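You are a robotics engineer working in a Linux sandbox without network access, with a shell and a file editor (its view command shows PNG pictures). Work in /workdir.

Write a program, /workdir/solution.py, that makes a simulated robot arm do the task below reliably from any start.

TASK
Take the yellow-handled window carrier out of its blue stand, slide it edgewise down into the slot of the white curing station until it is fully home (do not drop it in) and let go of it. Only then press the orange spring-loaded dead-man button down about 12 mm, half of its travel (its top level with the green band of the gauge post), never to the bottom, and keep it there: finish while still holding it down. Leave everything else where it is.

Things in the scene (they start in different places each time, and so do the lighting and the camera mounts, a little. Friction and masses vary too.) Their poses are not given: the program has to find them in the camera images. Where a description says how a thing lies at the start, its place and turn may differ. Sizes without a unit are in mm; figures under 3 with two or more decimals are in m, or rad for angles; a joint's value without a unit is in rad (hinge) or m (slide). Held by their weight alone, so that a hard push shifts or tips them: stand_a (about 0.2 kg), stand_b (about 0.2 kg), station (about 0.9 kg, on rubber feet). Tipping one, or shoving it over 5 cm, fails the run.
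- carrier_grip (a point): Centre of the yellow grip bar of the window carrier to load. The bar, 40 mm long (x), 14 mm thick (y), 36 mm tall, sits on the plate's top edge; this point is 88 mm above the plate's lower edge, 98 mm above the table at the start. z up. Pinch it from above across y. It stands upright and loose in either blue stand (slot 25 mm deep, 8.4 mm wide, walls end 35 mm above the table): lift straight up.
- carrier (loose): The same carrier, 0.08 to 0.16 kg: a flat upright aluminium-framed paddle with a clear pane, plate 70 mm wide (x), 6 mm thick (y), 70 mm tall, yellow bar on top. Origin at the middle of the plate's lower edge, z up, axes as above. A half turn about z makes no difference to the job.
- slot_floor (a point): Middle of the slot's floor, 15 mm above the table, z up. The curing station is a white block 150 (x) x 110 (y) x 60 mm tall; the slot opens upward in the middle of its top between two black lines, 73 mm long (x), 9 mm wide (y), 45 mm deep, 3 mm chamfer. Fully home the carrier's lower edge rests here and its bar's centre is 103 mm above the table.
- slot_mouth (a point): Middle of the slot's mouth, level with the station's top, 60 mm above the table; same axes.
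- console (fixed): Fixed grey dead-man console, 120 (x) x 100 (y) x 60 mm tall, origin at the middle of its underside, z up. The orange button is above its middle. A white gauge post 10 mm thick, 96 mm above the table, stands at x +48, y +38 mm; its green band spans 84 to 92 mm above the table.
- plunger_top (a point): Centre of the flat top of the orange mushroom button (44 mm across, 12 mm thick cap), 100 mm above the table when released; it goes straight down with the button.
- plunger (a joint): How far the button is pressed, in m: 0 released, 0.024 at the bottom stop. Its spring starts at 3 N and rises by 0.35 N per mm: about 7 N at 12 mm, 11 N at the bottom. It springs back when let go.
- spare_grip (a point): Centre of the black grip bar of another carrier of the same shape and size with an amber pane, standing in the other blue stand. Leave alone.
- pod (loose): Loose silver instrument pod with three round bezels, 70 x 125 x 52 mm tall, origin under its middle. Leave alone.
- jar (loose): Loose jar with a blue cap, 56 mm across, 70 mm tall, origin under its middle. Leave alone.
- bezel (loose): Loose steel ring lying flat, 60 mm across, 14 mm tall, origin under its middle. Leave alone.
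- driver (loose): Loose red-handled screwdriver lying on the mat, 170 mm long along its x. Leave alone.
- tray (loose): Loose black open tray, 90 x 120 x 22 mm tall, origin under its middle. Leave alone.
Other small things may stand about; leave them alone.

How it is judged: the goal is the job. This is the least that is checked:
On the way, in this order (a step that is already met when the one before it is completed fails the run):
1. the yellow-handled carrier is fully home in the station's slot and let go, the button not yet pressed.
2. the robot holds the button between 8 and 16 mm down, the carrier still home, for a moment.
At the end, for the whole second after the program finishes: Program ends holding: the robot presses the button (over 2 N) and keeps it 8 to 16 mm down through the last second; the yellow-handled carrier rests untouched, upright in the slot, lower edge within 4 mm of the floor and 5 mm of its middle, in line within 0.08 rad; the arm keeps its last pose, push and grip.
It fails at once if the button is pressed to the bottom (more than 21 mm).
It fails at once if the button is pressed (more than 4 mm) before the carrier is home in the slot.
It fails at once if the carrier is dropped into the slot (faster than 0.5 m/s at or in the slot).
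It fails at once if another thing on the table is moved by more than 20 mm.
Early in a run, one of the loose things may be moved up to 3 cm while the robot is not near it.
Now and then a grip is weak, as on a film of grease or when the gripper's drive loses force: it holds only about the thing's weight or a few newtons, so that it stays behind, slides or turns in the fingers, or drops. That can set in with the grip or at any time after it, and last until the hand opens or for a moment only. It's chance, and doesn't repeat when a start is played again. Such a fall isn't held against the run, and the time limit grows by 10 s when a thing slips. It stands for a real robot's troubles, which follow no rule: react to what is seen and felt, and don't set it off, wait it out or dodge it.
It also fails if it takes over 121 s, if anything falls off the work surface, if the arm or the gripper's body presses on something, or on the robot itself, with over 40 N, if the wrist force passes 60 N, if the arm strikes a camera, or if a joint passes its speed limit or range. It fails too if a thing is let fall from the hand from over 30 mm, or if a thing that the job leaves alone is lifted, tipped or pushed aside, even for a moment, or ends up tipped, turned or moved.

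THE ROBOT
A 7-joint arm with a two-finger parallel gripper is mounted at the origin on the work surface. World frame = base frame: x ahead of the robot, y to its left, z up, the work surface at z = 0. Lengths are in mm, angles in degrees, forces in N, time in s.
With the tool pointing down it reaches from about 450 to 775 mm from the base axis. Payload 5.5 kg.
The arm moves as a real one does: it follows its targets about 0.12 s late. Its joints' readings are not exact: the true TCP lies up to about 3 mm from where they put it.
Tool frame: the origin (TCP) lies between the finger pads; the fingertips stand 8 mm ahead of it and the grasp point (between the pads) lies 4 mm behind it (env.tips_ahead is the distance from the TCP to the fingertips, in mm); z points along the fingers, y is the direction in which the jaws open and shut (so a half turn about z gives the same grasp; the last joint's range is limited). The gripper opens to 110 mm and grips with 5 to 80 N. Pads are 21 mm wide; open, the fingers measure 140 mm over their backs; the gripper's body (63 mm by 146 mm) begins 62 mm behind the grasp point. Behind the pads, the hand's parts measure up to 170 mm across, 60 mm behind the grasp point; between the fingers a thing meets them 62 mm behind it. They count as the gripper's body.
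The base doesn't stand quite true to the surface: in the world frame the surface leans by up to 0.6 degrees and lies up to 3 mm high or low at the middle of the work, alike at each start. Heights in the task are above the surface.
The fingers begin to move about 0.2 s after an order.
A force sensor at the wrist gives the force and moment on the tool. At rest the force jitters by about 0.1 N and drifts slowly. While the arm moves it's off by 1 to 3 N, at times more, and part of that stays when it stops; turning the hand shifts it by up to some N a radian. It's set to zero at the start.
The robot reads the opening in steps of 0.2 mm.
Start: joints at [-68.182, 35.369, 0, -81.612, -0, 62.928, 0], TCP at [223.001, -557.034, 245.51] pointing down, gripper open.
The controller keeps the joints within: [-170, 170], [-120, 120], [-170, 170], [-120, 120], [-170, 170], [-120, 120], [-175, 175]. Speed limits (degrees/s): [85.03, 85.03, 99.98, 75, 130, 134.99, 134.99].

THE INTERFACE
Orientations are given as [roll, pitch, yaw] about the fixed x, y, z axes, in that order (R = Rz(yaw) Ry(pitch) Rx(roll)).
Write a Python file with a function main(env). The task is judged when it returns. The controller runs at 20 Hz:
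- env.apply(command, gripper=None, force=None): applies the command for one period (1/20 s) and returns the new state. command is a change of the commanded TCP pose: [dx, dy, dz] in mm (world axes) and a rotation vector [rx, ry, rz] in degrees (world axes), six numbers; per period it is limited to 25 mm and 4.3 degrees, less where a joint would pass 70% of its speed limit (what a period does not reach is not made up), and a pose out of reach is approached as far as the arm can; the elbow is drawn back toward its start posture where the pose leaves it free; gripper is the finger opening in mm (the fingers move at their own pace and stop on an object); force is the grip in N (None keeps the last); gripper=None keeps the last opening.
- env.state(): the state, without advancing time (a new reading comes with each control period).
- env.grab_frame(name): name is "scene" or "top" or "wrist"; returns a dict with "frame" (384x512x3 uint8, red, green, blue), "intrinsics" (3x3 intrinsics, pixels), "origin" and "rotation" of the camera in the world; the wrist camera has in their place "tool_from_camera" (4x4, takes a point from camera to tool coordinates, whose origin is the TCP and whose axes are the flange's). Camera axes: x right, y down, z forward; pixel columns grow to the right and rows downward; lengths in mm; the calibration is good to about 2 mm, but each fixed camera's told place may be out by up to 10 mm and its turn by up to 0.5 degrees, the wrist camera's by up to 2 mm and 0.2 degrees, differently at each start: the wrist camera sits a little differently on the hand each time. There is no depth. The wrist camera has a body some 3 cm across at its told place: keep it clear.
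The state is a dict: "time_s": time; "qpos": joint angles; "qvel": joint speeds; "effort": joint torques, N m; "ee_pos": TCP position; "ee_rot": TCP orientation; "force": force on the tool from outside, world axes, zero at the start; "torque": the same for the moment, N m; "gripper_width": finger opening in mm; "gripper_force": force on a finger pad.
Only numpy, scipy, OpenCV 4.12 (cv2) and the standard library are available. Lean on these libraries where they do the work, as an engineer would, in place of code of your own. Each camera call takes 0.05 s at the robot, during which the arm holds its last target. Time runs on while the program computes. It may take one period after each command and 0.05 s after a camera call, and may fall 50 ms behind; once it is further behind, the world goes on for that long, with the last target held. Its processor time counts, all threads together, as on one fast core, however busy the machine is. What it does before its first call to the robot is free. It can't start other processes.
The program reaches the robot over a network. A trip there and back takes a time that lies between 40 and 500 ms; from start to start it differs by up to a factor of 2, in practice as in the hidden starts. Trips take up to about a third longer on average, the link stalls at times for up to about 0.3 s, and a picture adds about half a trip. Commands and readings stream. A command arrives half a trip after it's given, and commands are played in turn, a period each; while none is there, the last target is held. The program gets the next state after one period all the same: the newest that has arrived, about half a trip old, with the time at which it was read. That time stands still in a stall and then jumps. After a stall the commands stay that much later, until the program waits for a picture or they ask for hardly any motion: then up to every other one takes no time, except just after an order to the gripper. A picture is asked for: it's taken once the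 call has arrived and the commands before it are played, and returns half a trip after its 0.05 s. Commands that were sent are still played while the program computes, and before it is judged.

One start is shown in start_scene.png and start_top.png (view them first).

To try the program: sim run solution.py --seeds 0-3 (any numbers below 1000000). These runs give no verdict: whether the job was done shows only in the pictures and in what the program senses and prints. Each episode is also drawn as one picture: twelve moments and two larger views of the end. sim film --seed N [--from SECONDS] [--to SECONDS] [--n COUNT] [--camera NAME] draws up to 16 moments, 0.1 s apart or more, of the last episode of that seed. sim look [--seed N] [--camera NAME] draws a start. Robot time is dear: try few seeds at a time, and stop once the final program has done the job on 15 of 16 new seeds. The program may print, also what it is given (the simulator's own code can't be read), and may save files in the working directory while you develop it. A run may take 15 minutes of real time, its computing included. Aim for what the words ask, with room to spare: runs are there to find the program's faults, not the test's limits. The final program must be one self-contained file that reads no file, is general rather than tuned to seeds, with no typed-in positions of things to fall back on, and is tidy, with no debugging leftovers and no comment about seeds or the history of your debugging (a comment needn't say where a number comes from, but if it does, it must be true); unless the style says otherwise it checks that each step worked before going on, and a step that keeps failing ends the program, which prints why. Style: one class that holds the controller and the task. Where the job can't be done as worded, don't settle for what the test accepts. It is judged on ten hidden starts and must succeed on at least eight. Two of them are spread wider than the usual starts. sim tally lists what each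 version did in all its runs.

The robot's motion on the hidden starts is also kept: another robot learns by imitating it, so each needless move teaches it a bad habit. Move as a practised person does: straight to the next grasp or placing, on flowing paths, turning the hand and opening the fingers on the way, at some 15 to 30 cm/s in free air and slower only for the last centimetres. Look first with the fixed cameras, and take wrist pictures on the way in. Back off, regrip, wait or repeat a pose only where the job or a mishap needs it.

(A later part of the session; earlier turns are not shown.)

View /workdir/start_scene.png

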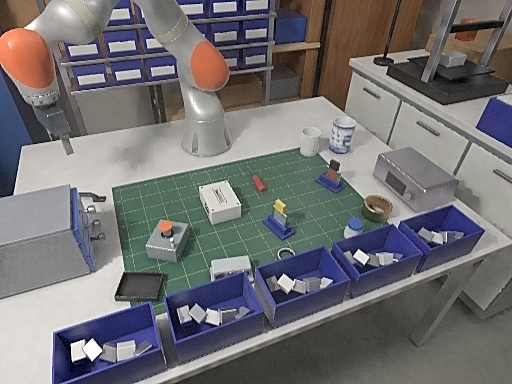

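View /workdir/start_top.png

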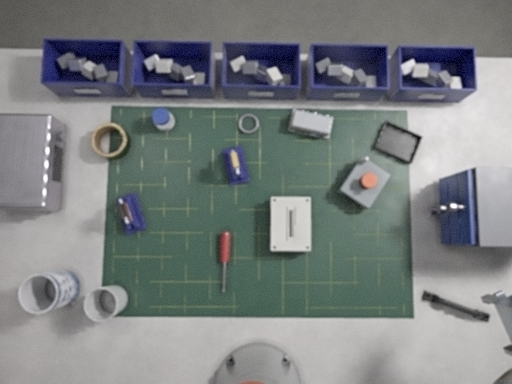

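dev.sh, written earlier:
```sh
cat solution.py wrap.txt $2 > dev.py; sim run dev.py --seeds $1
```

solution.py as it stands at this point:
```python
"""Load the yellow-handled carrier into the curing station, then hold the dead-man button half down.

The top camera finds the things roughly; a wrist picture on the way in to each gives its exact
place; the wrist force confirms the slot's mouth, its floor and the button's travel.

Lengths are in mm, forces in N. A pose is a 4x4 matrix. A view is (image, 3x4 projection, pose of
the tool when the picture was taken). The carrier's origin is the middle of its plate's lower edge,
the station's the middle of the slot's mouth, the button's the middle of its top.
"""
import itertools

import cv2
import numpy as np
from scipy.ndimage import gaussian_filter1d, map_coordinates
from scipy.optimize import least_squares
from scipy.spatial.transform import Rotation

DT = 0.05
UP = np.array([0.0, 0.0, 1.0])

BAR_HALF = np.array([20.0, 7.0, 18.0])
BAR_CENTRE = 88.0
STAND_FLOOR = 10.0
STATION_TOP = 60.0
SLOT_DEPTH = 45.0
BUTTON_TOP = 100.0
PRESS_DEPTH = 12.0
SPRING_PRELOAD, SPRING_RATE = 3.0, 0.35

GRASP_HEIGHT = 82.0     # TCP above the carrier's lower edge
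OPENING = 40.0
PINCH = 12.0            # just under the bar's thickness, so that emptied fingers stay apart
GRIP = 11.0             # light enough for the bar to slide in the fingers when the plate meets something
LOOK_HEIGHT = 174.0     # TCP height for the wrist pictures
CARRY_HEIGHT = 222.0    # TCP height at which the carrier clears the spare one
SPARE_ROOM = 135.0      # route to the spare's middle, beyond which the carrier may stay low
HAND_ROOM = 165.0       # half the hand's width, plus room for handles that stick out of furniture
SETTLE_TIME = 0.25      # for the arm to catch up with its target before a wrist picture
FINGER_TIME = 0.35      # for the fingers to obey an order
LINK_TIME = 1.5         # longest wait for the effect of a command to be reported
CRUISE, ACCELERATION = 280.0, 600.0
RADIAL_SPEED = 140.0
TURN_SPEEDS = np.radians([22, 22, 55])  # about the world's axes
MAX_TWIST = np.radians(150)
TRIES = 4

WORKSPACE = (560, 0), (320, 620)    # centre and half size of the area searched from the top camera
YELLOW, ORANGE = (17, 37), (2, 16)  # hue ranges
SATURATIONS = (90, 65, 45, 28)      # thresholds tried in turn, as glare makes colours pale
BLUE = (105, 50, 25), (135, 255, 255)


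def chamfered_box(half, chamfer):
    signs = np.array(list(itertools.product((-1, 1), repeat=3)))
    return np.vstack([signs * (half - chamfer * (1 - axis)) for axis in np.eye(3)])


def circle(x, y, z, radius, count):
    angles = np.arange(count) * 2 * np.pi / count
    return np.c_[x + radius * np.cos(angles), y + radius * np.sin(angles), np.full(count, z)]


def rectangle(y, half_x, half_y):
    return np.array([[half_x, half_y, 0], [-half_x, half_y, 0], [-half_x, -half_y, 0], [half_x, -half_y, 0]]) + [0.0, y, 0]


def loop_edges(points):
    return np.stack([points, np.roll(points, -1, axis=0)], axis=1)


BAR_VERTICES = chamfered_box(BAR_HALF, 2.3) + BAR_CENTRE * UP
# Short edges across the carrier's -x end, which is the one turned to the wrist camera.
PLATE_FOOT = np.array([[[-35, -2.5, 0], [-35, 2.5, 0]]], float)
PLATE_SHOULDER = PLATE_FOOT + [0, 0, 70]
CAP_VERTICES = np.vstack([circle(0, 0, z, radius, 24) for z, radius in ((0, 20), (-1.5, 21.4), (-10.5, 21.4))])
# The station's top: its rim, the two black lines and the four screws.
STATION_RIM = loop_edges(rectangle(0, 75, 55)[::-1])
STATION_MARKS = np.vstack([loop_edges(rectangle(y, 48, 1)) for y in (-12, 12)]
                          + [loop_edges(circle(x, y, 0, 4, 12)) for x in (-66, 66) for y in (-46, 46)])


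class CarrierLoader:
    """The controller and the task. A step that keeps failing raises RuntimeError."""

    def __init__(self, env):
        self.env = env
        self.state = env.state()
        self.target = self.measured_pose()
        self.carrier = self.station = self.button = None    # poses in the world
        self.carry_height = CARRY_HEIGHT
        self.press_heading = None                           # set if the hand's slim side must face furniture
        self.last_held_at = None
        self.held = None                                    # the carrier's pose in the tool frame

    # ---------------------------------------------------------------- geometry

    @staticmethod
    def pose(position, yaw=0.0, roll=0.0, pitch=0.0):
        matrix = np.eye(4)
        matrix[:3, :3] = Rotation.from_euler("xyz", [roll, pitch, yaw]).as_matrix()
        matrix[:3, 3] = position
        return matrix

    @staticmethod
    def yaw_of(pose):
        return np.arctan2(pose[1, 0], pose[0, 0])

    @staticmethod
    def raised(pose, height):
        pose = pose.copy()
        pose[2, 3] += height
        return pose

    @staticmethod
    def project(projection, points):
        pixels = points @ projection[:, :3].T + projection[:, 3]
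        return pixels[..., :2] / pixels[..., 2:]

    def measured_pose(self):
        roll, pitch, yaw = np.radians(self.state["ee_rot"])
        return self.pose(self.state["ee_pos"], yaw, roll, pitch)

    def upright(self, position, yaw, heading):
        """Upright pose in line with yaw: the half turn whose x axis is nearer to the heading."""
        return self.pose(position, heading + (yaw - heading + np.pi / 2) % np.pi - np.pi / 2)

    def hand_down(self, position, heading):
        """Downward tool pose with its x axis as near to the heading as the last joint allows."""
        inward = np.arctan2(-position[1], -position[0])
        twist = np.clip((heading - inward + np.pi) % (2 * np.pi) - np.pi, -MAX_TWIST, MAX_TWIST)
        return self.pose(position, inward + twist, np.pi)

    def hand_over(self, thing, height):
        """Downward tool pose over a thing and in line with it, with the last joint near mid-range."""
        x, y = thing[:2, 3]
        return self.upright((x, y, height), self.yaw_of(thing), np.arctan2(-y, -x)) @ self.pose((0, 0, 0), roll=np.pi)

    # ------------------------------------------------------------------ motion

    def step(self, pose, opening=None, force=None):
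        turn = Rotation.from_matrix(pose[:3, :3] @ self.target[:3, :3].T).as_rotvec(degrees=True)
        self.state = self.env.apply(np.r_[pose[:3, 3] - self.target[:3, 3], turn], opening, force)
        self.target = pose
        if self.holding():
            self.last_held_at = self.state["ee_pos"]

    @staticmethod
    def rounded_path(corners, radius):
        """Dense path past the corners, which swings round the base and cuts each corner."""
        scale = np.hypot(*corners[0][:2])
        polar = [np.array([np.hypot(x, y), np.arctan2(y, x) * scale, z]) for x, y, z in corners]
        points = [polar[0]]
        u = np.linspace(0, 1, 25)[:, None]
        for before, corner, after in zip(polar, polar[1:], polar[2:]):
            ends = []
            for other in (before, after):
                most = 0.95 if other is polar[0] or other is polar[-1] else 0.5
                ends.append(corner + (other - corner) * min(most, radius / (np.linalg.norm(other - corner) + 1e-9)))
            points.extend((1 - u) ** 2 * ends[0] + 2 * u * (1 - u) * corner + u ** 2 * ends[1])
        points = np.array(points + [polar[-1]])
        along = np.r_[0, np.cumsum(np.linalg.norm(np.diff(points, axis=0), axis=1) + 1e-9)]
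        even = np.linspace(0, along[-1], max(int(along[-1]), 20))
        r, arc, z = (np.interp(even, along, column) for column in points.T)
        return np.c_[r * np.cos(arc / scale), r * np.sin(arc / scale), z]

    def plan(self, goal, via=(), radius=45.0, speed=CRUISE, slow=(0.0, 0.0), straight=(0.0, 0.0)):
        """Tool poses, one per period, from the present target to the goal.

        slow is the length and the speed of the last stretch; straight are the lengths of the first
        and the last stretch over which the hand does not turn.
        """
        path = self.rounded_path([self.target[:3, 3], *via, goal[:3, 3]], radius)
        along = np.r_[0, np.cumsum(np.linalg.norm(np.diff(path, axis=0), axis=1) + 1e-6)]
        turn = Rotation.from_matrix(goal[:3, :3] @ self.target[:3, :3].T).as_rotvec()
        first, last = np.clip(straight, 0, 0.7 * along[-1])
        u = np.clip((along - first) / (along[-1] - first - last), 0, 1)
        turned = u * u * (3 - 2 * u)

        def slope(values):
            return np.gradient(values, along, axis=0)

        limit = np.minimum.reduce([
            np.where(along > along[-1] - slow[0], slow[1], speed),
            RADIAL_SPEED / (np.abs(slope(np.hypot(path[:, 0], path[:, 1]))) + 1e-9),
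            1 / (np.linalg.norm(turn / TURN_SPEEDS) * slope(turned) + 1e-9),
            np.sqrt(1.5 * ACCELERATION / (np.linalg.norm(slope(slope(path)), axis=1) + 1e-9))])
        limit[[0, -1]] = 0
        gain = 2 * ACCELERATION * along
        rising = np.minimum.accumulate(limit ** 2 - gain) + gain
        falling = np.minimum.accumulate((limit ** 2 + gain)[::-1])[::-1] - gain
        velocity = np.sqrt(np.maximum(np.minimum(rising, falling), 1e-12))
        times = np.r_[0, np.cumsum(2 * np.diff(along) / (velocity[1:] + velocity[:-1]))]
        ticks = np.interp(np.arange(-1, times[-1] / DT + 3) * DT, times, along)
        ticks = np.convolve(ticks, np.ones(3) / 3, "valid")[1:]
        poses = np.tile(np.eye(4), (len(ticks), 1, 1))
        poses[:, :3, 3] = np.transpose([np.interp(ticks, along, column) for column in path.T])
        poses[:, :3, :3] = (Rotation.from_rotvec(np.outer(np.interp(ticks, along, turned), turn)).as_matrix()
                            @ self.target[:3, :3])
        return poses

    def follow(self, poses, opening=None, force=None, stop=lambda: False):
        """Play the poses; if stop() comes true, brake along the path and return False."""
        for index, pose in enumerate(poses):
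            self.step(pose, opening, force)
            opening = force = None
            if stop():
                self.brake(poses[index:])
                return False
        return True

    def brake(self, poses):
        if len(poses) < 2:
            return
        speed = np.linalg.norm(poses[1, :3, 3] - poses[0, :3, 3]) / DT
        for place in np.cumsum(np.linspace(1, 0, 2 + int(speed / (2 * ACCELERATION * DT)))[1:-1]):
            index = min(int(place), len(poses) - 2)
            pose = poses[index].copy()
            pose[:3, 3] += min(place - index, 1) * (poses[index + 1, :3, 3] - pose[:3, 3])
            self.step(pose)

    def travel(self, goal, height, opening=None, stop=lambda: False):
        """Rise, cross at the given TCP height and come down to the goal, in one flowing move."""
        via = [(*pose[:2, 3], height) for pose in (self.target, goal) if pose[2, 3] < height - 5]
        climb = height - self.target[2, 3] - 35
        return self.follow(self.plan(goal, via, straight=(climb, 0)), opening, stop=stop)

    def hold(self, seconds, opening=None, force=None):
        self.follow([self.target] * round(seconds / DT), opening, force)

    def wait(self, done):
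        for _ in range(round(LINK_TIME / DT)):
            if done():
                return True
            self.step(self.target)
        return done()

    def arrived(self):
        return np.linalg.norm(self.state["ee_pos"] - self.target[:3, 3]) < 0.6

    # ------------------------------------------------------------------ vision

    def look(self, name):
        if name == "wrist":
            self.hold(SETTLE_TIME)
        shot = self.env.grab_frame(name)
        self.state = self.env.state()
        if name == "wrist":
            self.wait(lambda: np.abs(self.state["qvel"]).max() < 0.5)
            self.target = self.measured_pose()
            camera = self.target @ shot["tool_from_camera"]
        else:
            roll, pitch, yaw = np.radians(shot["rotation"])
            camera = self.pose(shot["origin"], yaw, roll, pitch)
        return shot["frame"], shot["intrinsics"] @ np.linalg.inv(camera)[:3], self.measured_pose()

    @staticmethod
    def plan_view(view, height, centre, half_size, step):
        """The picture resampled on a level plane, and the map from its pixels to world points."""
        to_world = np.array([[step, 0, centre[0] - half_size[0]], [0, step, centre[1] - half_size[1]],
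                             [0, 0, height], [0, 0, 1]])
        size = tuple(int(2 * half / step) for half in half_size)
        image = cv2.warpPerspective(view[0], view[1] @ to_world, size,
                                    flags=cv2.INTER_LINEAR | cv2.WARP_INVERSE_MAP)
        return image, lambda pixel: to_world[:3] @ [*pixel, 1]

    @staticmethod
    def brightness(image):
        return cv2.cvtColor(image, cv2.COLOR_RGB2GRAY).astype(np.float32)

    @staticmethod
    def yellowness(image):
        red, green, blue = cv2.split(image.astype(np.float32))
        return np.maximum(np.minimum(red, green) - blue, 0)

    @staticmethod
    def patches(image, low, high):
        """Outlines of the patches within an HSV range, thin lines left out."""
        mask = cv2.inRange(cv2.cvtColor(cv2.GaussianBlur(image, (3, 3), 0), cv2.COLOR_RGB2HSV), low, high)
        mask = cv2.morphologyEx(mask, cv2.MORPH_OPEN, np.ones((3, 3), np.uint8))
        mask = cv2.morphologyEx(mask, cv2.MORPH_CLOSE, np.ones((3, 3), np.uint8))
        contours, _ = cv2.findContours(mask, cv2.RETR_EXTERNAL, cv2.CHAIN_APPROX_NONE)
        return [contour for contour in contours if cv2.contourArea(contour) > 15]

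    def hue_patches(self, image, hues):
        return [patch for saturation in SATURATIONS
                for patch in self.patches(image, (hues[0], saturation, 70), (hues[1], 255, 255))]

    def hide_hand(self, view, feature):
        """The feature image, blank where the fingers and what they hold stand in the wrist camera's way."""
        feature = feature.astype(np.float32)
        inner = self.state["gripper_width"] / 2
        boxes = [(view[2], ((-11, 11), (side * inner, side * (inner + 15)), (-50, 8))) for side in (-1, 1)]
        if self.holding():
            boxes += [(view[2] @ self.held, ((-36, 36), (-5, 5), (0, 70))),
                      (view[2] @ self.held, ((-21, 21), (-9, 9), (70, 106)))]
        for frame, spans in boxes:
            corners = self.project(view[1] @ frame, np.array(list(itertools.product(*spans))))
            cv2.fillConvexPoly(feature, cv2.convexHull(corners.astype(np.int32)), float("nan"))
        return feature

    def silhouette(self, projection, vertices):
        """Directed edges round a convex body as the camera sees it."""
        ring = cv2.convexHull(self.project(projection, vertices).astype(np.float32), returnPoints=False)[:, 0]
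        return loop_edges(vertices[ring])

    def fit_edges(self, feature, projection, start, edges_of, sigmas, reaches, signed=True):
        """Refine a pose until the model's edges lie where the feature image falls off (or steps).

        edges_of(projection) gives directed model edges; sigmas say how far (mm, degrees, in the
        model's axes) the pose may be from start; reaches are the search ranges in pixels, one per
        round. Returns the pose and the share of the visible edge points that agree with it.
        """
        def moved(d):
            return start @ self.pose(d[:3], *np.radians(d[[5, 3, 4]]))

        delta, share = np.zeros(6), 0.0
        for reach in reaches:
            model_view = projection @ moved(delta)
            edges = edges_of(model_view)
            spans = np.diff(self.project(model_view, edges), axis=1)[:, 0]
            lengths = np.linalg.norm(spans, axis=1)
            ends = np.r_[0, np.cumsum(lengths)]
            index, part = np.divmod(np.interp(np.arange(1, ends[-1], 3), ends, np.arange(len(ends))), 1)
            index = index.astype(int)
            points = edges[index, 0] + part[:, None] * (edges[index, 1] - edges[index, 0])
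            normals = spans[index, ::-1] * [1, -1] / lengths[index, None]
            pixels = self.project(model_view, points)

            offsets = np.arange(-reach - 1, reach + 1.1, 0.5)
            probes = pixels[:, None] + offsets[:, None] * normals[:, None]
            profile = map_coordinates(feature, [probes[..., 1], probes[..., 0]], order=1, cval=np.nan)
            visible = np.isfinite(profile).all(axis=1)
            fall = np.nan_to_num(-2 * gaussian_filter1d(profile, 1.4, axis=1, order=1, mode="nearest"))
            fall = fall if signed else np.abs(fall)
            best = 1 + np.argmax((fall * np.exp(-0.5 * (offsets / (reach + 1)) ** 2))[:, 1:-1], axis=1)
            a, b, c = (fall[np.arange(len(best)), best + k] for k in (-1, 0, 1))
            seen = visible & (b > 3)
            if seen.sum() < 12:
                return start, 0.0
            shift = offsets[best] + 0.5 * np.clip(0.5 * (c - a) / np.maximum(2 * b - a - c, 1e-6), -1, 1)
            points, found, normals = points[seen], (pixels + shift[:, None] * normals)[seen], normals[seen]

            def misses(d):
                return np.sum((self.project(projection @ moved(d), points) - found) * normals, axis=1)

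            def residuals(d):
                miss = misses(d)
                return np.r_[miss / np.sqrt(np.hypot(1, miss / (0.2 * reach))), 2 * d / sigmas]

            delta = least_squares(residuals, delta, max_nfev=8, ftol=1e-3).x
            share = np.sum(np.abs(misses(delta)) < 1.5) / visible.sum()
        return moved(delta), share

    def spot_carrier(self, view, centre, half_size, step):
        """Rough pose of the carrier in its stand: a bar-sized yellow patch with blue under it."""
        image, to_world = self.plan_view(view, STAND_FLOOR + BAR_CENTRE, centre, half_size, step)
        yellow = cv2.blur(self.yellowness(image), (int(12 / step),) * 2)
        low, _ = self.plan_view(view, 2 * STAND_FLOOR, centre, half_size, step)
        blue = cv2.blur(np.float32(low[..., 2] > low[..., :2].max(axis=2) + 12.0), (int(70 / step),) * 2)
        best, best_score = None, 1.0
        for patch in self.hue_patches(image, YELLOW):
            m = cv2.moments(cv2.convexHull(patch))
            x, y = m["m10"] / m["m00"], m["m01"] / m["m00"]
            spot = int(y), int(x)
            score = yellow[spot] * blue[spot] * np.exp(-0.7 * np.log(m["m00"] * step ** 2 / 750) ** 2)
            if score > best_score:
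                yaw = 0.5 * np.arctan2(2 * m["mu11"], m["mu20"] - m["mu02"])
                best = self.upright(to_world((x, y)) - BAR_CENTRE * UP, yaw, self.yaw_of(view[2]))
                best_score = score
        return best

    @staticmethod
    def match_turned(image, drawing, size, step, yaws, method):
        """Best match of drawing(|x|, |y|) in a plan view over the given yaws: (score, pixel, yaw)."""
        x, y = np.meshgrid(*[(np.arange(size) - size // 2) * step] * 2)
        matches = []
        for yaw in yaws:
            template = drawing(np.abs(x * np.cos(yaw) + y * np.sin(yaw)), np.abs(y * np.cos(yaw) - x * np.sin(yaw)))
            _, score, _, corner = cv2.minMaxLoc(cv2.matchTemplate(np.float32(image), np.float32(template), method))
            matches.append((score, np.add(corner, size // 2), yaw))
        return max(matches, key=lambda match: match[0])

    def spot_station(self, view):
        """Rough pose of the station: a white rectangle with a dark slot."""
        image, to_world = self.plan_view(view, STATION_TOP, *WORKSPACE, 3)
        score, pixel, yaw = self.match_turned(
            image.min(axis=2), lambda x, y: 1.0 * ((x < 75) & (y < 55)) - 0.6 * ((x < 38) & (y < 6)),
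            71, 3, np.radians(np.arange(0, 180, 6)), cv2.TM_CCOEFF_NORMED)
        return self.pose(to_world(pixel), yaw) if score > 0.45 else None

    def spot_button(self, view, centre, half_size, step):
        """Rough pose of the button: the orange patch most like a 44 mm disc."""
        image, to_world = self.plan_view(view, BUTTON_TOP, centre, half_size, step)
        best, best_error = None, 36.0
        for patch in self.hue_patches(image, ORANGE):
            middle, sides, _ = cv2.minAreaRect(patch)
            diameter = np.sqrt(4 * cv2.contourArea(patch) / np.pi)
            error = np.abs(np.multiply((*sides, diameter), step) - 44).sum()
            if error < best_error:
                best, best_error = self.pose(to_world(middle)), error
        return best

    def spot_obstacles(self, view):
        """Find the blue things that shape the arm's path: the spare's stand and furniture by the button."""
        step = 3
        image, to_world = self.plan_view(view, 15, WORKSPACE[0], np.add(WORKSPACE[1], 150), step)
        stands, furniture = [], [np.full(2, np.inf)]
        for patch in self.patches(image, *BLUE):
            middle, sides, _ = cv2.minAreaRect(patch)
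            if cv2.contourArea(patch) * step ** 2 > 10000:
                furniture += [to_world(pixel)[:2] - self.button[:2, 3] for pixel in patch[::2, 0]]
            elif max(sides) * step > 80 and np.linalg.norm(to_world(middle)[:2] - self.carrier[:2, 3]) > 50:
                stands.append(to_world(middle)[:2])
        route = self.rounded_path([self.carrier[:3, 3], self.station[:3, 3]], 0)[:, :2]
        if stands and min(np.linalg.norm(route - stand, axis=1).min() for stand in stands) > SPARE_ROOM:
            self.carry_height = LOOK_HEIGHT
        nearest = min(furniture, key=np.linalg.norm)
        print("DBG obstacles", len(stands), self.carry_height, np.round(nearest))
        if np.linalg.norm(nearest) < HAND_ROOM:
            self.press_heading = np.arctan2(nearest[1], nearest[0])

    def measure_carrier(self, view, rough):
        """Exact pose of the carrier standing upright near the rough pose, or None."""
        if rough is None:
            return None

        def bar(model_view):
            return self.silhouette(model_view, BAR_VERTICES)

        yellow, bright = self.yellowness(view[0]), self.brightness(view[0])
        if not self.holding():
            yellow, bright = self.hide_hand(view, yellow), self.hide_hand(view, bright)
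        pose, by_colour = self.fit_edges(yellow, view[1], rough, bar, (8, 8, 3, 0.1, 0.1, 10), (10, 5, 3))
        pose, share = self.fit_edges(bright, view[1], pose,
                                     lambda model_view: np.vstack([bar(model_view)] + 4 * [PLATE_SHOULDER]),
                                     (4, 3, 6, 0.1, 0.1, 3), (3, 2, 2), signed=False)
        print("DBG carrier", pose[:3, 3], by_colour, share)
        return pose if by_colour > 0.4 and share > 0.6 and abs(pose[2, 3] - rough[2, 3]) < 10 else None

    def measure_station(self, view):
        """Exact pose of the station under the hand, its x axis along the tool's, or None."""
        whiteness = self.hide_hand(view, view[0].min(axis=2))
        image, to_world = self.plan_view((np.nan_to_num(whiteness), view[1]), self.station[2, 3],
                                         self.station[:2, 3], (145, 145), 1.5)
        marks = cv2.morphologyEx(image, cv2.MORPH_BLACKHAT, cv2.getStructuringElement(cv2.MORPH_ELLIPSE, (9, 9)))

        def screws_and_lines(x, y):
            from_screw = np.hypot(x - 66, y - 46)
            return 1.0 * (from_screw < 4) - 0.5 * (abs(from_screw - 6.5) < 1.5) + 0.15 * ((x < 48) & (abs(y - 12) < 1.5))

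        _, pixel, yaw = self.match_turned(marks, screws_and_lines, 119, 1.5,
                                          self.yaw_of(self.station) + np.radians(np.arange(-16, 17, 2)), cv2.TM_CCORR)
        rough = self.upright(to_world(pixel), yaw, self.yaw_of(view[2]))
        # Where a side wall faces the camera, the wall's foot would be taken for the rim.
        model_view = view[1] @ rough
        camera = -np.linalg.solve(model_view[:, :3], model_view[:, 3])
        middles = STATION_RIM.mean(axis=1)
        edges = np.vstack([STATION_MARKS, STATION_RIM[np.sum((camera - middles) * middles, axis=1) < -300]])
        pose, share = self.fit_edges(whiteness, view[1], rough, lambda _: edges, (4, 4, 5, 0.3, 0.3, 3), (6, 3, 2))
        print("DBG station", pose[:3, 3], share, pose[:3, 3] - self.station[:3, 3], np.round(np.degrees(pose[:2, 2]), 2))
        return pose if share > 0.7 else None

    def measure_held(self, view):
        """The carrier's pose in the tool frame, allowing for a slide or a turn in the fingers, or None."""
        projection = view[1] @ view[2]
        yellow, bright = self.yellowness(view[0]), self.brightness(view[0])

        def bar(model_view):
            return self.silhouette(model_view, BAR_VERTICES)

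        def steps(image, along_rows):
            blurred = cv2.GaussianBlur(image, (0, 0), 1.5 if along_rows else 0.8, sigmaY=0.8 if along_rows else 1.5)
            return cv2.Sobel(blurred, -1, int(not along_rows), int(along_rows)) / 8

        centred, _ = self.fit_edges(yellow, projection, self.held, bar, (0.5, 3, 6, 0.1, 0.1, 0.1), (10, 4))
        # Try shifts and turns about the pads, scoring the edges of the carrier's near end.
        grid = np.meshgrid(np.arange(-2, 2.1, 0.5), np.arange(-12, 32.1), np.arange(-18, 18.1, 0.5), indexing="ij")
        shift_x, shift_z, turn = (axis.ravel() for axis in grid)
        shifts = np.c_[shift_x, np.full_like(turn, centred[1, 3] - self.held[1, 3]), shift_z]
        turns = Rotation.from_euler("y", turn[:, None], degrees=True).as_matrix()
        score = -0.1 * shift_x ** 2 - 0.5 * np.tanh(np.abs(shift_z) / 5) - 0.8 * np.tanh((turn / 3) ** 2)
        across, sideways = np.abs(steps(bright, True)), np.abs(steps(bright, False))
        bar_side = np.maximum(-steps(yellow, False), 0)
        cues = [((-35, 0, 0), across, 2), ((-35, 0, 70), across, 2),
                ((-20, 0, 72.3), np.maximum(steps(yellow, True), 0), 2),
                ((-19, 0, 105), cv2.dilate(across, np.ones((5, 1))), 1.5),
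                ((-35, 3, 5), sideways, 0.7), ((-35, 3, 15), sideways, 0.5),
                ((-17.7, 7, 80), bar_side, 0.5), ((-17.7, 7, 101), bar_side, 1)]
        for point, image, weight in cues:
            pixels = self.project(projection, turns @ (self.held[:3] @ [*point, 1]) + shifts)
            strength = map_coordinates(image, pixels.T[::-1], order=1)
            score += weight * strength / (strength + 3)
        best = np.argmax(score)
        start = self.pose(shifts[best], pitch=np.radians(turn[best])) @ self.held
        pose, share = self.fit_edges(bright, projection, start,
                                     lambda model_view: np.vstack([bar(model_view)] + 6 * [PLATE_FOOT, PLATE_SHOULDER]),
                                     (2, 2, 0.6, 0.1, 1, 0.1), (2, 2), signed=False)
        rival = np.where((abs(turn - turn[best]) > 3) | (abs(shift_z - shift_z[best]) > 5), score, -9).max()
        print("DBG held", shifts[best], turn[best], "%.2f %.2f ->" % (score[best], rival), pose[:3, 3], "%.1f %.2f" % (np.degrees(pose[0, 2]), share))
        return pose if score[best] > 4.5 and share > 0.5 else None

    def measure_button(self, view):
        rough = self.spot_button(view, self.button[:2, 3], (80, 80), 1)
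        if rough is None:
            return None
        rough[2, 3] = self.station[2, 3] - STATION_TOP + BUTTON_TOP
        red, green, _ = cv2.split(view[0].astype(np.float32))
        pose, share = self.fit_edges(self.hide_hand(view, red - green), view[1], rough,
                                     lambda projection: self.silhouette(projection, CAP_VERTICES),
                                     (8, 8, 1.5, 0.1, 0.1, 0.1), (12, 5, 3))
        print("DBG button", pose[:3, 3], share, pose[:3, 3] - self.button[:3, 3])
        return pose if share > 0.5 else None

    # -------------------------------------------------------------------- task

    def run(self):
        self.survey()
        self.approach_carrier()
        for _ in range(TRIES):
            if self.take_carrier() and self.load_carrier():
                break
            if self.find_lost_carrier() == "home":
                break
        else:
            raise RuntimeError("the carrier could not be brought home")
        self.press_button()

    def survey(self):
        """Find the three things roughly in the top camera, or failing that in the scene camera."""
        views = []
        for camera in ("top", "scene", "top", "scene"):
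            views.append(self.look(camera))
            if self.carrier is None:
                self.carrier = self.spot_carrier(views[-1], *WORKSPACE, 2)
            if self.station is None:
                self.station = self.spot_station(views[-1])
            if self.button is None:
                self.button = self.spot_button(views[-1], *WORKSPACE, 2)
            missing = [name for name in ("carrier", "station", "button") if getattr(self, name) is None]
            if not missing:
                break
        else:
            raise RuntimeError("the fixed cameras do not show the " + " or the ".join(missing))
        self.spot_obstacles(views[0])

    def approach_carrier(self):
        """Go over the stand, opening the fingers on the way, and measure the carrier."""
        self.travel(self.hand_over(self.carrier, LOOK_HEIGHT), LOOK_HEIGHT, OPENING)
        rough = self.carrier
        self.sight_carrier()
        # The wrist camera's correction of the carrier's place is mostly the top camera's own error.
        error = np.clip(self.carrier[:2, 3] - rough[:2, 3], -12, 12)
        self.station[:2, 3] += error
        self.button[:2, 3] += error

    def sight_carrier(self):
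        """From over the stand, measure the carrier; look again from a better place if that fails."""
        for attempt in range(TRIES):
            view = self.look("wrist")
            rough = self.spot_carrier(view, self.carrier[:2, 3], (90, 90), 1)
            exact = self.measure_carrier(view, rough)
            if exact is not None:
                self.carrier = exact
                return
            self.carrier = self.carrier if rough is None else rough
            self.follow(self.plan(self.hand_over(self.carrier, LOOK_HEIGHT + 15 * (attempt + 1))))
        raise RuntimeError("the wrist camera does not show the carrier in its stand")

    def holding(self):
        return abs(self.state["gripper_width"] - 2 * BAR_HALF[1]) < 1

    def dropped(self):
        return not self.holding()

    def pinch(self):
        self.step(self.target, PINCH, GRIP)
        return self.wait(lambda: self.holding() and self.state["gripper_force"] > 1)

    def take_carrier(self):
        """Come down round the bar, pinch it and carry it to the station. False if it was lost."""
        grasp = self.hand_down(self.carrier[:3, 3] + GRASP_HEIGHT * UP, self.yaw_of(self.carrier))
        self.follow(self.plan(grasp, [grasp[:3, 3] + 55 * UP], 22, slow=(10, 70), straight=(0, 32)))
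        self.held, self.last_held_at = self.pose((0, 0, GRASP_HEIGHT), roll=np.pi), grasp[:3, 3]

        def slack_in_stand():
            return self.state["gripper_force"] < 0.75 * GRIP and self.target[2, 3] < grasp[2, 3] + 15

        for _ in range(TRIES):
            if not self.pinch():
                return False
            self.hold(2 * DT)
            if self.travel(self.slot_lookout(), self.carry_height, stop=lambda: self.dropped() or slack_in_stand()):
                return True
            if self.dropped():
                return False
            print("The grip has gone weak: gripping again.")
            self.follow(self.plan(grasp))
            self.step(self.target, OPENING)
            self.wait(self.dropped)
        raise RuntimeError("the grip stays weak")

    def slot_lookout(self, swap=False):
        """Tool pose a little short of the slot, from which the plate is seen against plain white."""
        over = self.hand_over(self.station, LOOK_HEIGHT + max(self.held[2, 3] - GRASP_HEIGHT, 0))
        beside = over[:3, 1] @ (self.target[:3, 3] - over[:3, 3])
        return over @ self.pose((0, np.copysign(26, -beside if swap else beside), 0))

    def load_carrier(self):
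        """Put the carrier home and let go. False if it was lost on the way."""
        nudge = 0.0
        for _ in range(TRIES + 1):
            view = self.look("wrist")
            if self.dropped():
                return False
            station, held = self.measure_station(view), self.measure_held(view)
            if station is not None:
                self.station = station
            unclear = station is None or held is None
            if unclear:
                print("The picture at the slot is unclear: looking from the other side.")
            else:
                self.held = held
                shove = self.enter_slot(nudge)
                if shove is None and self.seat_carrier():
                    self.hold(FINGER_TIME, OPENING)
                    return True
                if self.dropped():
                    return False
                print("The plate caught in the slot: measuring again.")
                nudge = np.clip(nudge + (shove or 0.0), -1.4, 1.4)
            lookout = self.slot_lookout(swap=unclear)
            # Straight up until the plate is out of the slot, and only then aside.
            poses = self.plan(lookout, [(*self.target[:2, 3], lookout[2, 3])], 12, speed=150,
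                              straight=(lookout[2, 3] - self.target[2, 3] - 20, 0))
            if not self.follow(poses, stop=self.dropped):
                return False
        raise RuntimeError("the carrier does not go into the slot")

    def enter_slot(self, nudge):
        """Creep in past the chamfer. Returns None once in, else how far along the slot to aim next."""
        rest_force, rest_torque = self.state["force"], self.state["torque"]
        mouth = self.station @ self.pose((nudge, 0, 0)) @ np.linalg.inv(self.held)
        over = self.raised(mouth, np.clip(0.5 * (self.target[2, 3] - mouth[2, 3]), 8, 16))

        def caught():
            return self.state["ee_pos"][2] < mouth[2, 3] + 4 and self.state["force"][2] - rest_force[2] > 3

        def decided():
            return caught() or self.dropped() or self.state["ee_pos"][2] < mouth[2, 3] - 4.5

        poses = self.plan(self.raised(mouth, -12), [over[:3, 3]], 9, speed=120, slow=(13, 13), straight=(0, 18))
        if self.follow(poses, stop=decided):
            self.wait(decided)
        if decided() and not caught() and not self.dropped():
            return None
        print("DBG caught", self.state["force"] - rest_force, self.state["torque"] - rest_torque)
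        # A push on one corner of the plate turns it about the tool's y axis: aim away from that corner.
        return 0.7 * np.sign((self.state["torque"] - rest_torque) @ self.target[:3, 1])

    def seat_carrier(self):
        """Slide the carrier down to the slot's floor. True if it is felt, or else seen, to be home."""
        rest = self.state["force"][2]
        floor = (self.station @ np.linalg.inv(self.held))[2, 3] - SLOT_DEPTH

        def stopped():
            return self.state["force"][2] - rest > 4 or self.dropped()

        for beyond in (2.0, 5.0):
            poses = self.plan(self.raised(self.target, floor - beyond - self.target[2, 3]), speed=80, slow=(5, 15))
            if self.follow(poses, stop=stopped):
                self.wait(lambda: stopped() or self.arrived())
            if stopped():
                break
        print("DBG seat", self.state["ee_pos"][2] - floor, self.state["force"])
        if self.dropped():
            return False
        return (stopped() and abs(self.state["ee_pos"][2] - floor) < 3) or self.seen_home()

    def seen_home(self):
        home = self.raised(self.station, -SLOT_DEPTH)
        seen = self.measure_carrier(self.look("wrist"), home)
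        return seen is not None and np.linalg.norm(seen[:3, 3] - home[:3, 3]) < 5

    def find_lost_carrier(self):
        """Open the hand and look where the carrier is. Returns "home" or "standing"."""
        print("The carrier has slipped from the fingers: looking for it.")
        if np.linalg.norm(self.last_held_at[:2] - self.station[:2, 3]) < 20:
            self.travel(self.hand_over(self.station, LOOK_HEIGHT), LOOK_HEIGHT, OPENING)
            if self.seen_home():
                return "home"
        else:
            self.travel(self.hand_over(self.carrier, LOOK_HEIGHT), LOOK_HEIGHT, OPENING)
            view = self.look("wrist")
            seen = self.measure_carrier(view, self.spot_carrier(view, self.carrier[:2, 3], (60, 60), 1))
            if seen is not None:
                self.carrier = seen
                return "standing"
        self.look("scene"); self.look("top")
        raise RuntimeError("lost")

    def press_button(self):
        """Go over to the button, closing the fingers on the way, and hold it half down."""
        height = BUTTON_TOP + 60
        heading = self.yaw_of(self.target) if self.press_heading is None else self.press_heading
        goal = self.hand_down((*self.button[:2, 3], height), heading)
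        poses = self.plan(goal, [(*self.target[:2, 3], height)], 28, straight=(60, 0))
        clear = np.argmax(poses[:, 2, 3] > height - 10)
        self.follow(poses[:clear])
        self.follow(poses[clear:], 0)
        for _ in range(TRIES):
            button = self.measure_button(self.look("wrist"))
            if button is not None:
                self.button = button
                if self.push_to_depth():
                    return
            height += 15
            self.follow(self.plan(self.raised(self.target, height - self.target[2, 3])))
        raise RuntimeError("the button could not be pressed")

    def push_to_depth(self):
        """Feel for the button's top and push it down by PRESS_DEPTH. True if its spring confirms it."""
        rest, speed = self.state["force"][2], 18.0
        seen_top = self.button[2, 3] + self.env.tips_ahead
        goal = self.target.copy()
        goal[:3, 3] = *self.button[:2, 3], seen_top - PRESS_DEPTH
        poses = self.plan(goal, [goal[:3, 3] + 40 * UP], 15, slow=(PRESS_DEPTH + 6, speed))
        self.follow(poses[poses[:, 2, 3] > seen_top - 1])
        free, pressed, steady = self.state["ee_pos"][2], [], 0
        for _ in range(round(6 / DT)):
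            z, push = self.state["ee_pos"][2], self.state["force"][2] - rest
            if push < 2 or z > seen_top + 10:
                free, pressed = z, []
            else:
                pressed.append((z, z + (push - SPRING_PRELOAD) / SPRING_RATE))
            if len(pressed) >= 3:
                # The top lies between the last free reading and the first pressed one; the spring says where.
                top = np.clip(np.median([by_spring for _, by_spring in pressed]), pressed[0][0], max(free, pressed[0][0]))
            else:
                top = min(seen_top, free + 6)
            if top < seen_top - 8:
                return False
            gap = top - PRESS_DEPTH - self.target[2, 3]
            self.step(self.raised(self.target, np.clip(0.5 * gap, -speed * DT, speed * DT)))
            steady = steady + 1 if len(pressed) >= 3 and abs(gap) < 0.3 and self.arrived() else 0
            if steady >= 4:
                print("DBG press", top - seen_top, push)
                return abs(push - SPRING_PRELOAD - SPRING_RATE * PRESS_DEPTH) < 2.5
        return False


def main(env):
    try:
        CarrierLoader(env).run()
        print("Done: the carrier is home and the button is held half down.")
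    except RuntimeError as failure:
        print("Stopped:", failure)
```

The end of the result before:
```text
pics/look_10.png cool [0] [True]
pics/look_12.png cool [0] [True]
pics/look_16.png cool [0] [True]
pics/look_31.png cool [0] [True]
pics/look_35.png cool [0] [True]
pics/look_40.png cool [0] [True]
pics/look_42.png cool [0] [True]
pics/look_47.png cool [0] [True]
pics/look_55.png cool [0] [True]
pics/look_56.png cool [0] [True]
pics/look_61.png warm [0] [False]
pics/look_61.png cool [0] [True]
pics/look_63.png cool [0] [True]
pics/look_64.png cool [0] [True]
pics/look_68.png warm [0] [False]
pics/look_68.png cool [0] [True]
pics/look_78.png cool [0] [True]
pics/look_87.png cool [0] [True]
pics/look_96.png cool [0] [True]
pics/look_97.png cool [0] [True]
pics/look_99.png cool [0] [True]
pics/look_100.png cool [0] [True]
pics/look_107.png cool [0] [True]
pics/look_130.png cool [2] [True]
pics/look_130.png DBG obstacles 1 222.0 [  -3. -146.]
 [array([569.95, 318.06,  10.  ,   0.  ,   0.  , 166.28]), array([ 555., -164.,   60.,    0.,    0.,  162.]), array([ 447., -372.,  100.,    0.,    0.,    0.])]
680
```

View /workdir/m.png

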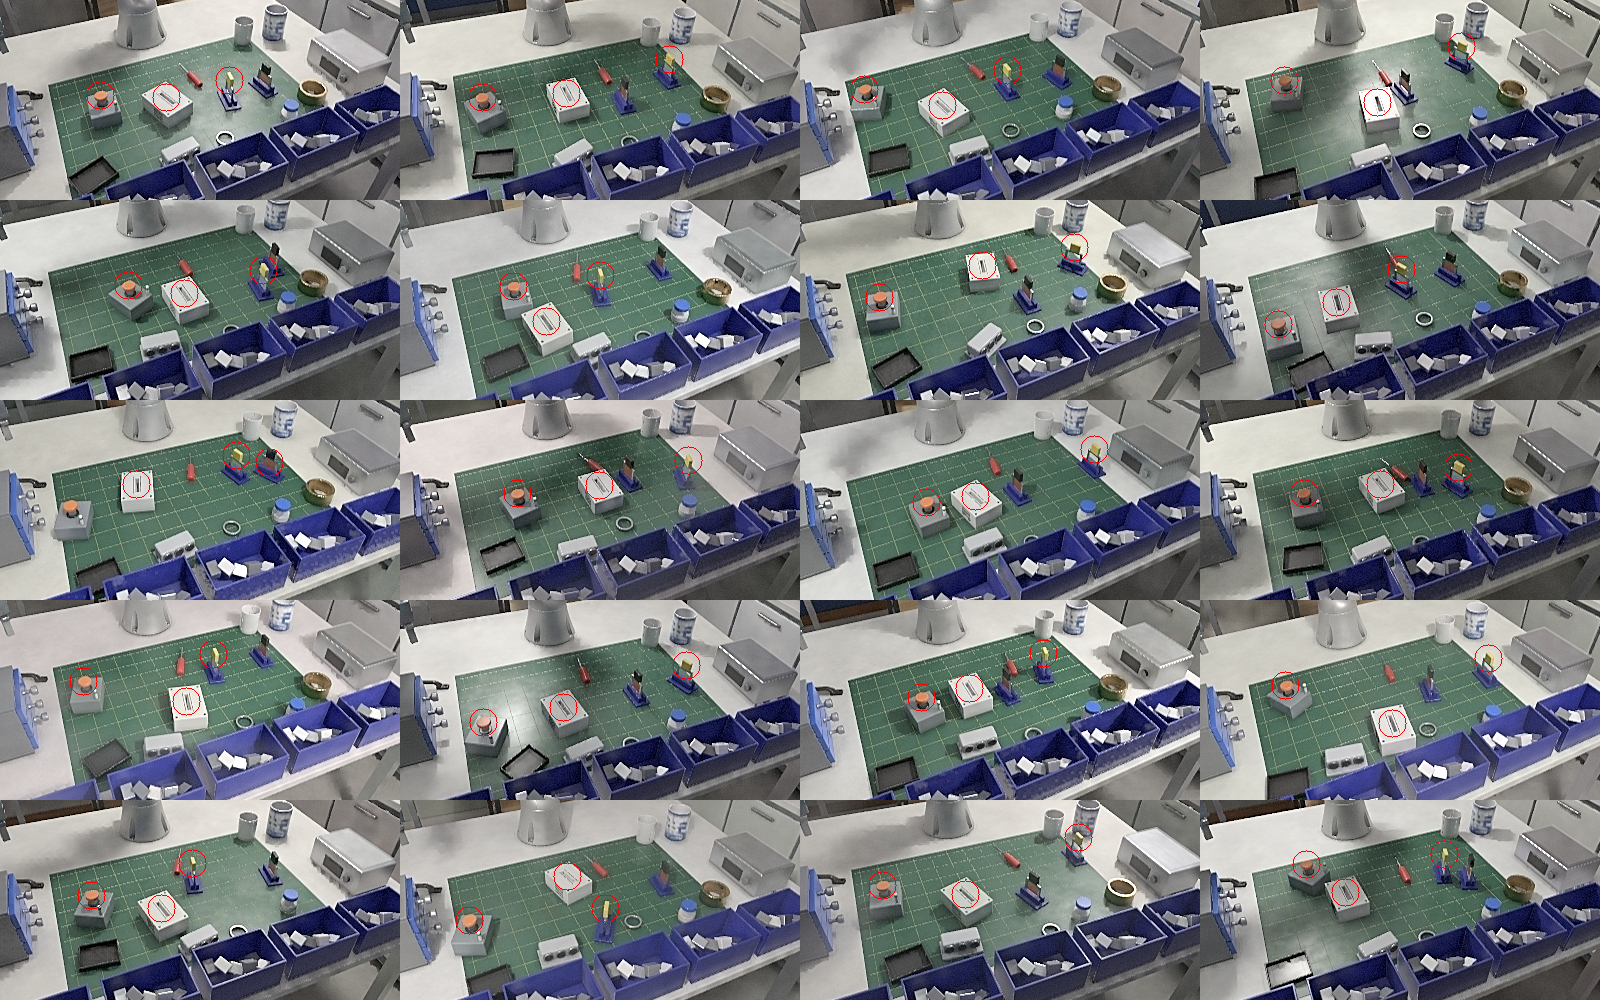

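```bash
cd /workdir; python3 - <<'E'
s=open('solution.py').read()
def between(a,b,new):
    global s
    i=s.index(a); j=s.index(b,i); s=s[:i]+new+s[j:]
between("    def find_lost_carrier","    def press_button",'''    def find_lost_carrier(self):
        """Look where the carrier left the fingers. True if it is home, False if it stands in its stand."""
        print("The carrier has slipped from the fingers: looking for it.")
        if np.linalg.norm(self.last_held_at[:2] - self.station[:2, 3]) < 20:
            self.travel(self.hand_over(self.station, LOOK_HEIGHT), LOOK_HEIGHT, OPENING)
            if self.seen_home():
                return True
        elif np.linalg.norm(self.last_held_at[:2] - self.carrier[:2, 3]) < 20:
            self.travel(self.hand_over(self.carrier, LOOK_HEIGHT), LOOK_HEIGHT, OPENING)
            self.sight_carrier()
            return False
        raise RuntimeError("the carrier has fallen outside its stand and the slot, and cannot be stood up again")

''')
between("        for _ in range(TRIES):\n            if self.take_carrier()","        else:\n            raise RuntimeError(\"the carrier could not",'''        for _ in range(TRIES):
            if (self.take_carrier() and self.load_carrier()) or self.find_lost_carrier():
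                break
''')
s=s.replace('''        def caught():
            return self.state["ee_pos"][2] < mouth[2, 3] + 4 and self.state["force"][2] - rest_force[2] > 3
''','''        def tipping():
            """Moment about the tool's y axis, in N m, as from a push on one corner of the plate."""
            return (self.state["torque"] - rest_torque) @ mouth[:3, 1]

        def caught():
            push = self.state["force"][2] - rest_force[2]
            return self.state["ee_pos"][2] < mouth[2, 3] + 4 and (push > 4 or (push > 2 and abs(tipping()) > 0.08))
''')
s=s.replace('''        # A push on one corner of the plate turns it about the tool's y axis: aim away from that corner.
        return 0.7 * np.sign((self.state["torque"] - rest_torque) @ self.target[:3, 1])''','''        return 0.7 * np.sign(tipping())''')
open('solution.py','w').write(s)
E
cat > fa.txt <<'E'
_en=CarrierLoader.enter_slot
def _e(self,nudge):
    first=not hasattr(self,'_j'); self._j=1
    r=_en(self,nudge+(JAM if first else 0)); print('INJ enter',nudge,r); return r
CarrierLoader.enter_slot=_e
E
(echo "JAM=-4.0"; cat fa.txt) > fa1.txt; (echo "JAM=5.5"; cat fa.txt) > fa2.txt
cat > fb.txt <<'E'
_se=CarrierLoader.seat_carrier
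def _s(self):
    self.step(self.target,18); self.hold(.2); self.step(self.target,PINCH); return _se(self)
CarrierLoader.seat_carrier=_s
_su=CarrierLoader.survey
def _u(self):
    _su(self); self.carrier[:2,3]+=(35,-22)
CarrierLoader.survey=_u
E
cat > fd.txt <<'E'
_sc=CarrierLoader.approach_carrier
def _u(self):
    _sc(self); self.carrier[2,3]+=16
CarrierLoader.approach_carrier=_u
E
sh dev.sh 19 fa1.txt; sh dev.sh 25 fa2.txt; sh dev.sh 26 fb.txt; sh dev.sh 27 fd.txt
```

```text
seed 19: ran (25.62 s, 0.28 s of it while the program computed)
  peaks (forces smoothed over 0.04 s; joint_speed as a share of its limit): {'wrist_N': 21.61, 'joint_speed': 0.49}
  printed:
    DBG obstacles 1 222.0 [   2. -147.]
    DBG carrier [571.58 320.12  11.95] 0.726027397260274 0.9651162790697675
    DBG station [ 579.23 -156.8    63.53] 0.9970238095238095 [18.25  9.74  3.53] [-0.2   0.07]
    DBG held [0.   1.81 0.  ] -0.5 7.39 6.59 -> [-0.78  1.85 82.3 ] 0.7 0.78
    DBG caught [-1.6   0.4   6.08] [-0.04  0.19 -0.04]
    INJ enter 0.0 0.7
    The plate caught in the slot: measuring again.
    DBG station [ 579.65 -157.03   63.49] 0.9921875 [ 0.43 -0.23 -0.05] [-0.22  0.12]
    DBG held [ 0.5  -0.14  0.  ] -8.0 7.23 6.04 -> [-11.82   1.57  81.56] 8.8 0.87
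    INJ enter 0.7 None
    DBG seat -1.8088273364519694 [-1.68  0.16  3.46]
    DBG button [ 449.96 -390.95  103.25] 0.8333333333333334 [-7.02 -8.41  3.25]
    DBG press -0.47354721829947266 6.656996105275649
    Done: the carrier is home and the button is held half down.
    saved 33
seed 19 drawn, picture: /workdir/pics/film_37_19.png
1 run
seed 25: ran (24.36 s, 0.29 s of it while the program computed)
  peaks (forces smoothed over 0.04 s; joint_speed as a share of its limit): {'wrist_N': 22.53, 'joint_speed': 0.36}
  printed:
    DBG obstacles 2 222.0 [  75. -272.]
    DBG carrier [458.13 158.25  11.04] 0.7534246575342466 0.9294117647058824
    DBG station [ 476.95 -122.16   62.46] 0.9974874371859297 [ 14.21 -12.29   2.46] [-0.22 -0.01]
    DBG held [0.5  1.92 1.  ] -0.5 7.89 6.88 -> [-0.3   1.92 83.16] 0.7 0.83
    DBG caught [ 1.94 -0.    9.77] [ 0.   -0.16 -0.01]
    INJ enter 0.0 -0.7
    The plate caught in the slot: measuring again.
    DBG station [ 477.15 -122.46   62.84] 0.994750656167979 [ 0.2  -0.31  0.38] [-0.22  0.07]
    DBG held [ 0.5 -0.3  0. ] 9.5 6.87 5.51 -> [13.67  1.7  82.1 ] -8.4 0.91
    INJ enter -0.7 None
    DBG seat -2.9842620254526366 [-4.32  0.55  9.9 ]
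    DBG button [ 341.09 -262.28  102.27] 0.9838709677419355 [-1.65 -4.42  2.27]
    DBG press -1.2557797432351947 6.987540995989964
    Done: the carrier is home and the button is held half down.
    saved 34
seed 25 drawn, picture: /workdir/pics/film_38_25.png
1 run
seed 26: ran (20.27 s, 0.16 s of it while the program computed)
  peaks (forces smoothed over 0.04 s; joint_speed as a share of its limit): {'wrist_N': 56.16, 'joint_speed': 0.42}
  printed:
    DBG obstacles 1 174.0 [189. -24.]
    DBG carrier [538.68 218.41   7.7 ] 0.9069767441860465 0.8888888888888888
    DBG station [526.38 -80.59  63.17] 0.9906542056074766 [46.38 -3.59  3.17] [-0.12  0.  ]
    DBG held [0.5  0.58 0.  ] -1.5 7.37 6.68 -> [-1.77  0.56 82.08] 1.7 0.95
    DBG seat 34.14023076371427 [ 0.11  0.33 -0.19]
    The carrier has slipped from the fingers: looking for it.
    DBG carrier [525.58 -79.38  17.89] 0.9868421052631579 0.9318181818181818
    DBG button [ 650.91 -284.09  103.92] 0.9456521739130435 [ 27.41 -17.59   3.92]
    DBG press -0.03238049149636879 6.867021469553787
    Done: the carrier is home and the button is held half down.
    saved 35
seed 26 drawn, picture: /workdir/pics/film_39_26.png
1 run
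seed 27: ran (19.85 s, 0.15 s of it while the program computed)
  peaks (forces smoothed over 0.04 s; joint_speed as a share of its limit): {'wrist_N': 23.82, 'joint_speed': 0.45}
  printed:
    DBG obstacles 1 174.0 [  -2. -299.]
    DBG carrier [681.6  220.41  12.25] 0.7123287671232876 0.9764705882352941
    DBG station [619.02 -21.57  62.31] 0.9940652818991098 [ 12.   -23.27   2.31] [-0.19  0.08]
    DBG held [ 1.   -1.29 19.  ] -0.5 7.00 6.57 -> [  0.25  -2.   100.83] 0.6 0.70
    DBG seat -2.243877162040917 [-3.01  0.14  9.56]
    DBG button [ 542.34 -241.16  102.43] 1.0 [2.32 1.14 2.43]
    DBG press 0.35082849728030396 6.47220821747969
    Done: the carrier is home and the button is held half down.
    saved 36
seed 27 drawn, picture: /workdir/pics/film_40_27.png
1 run
```

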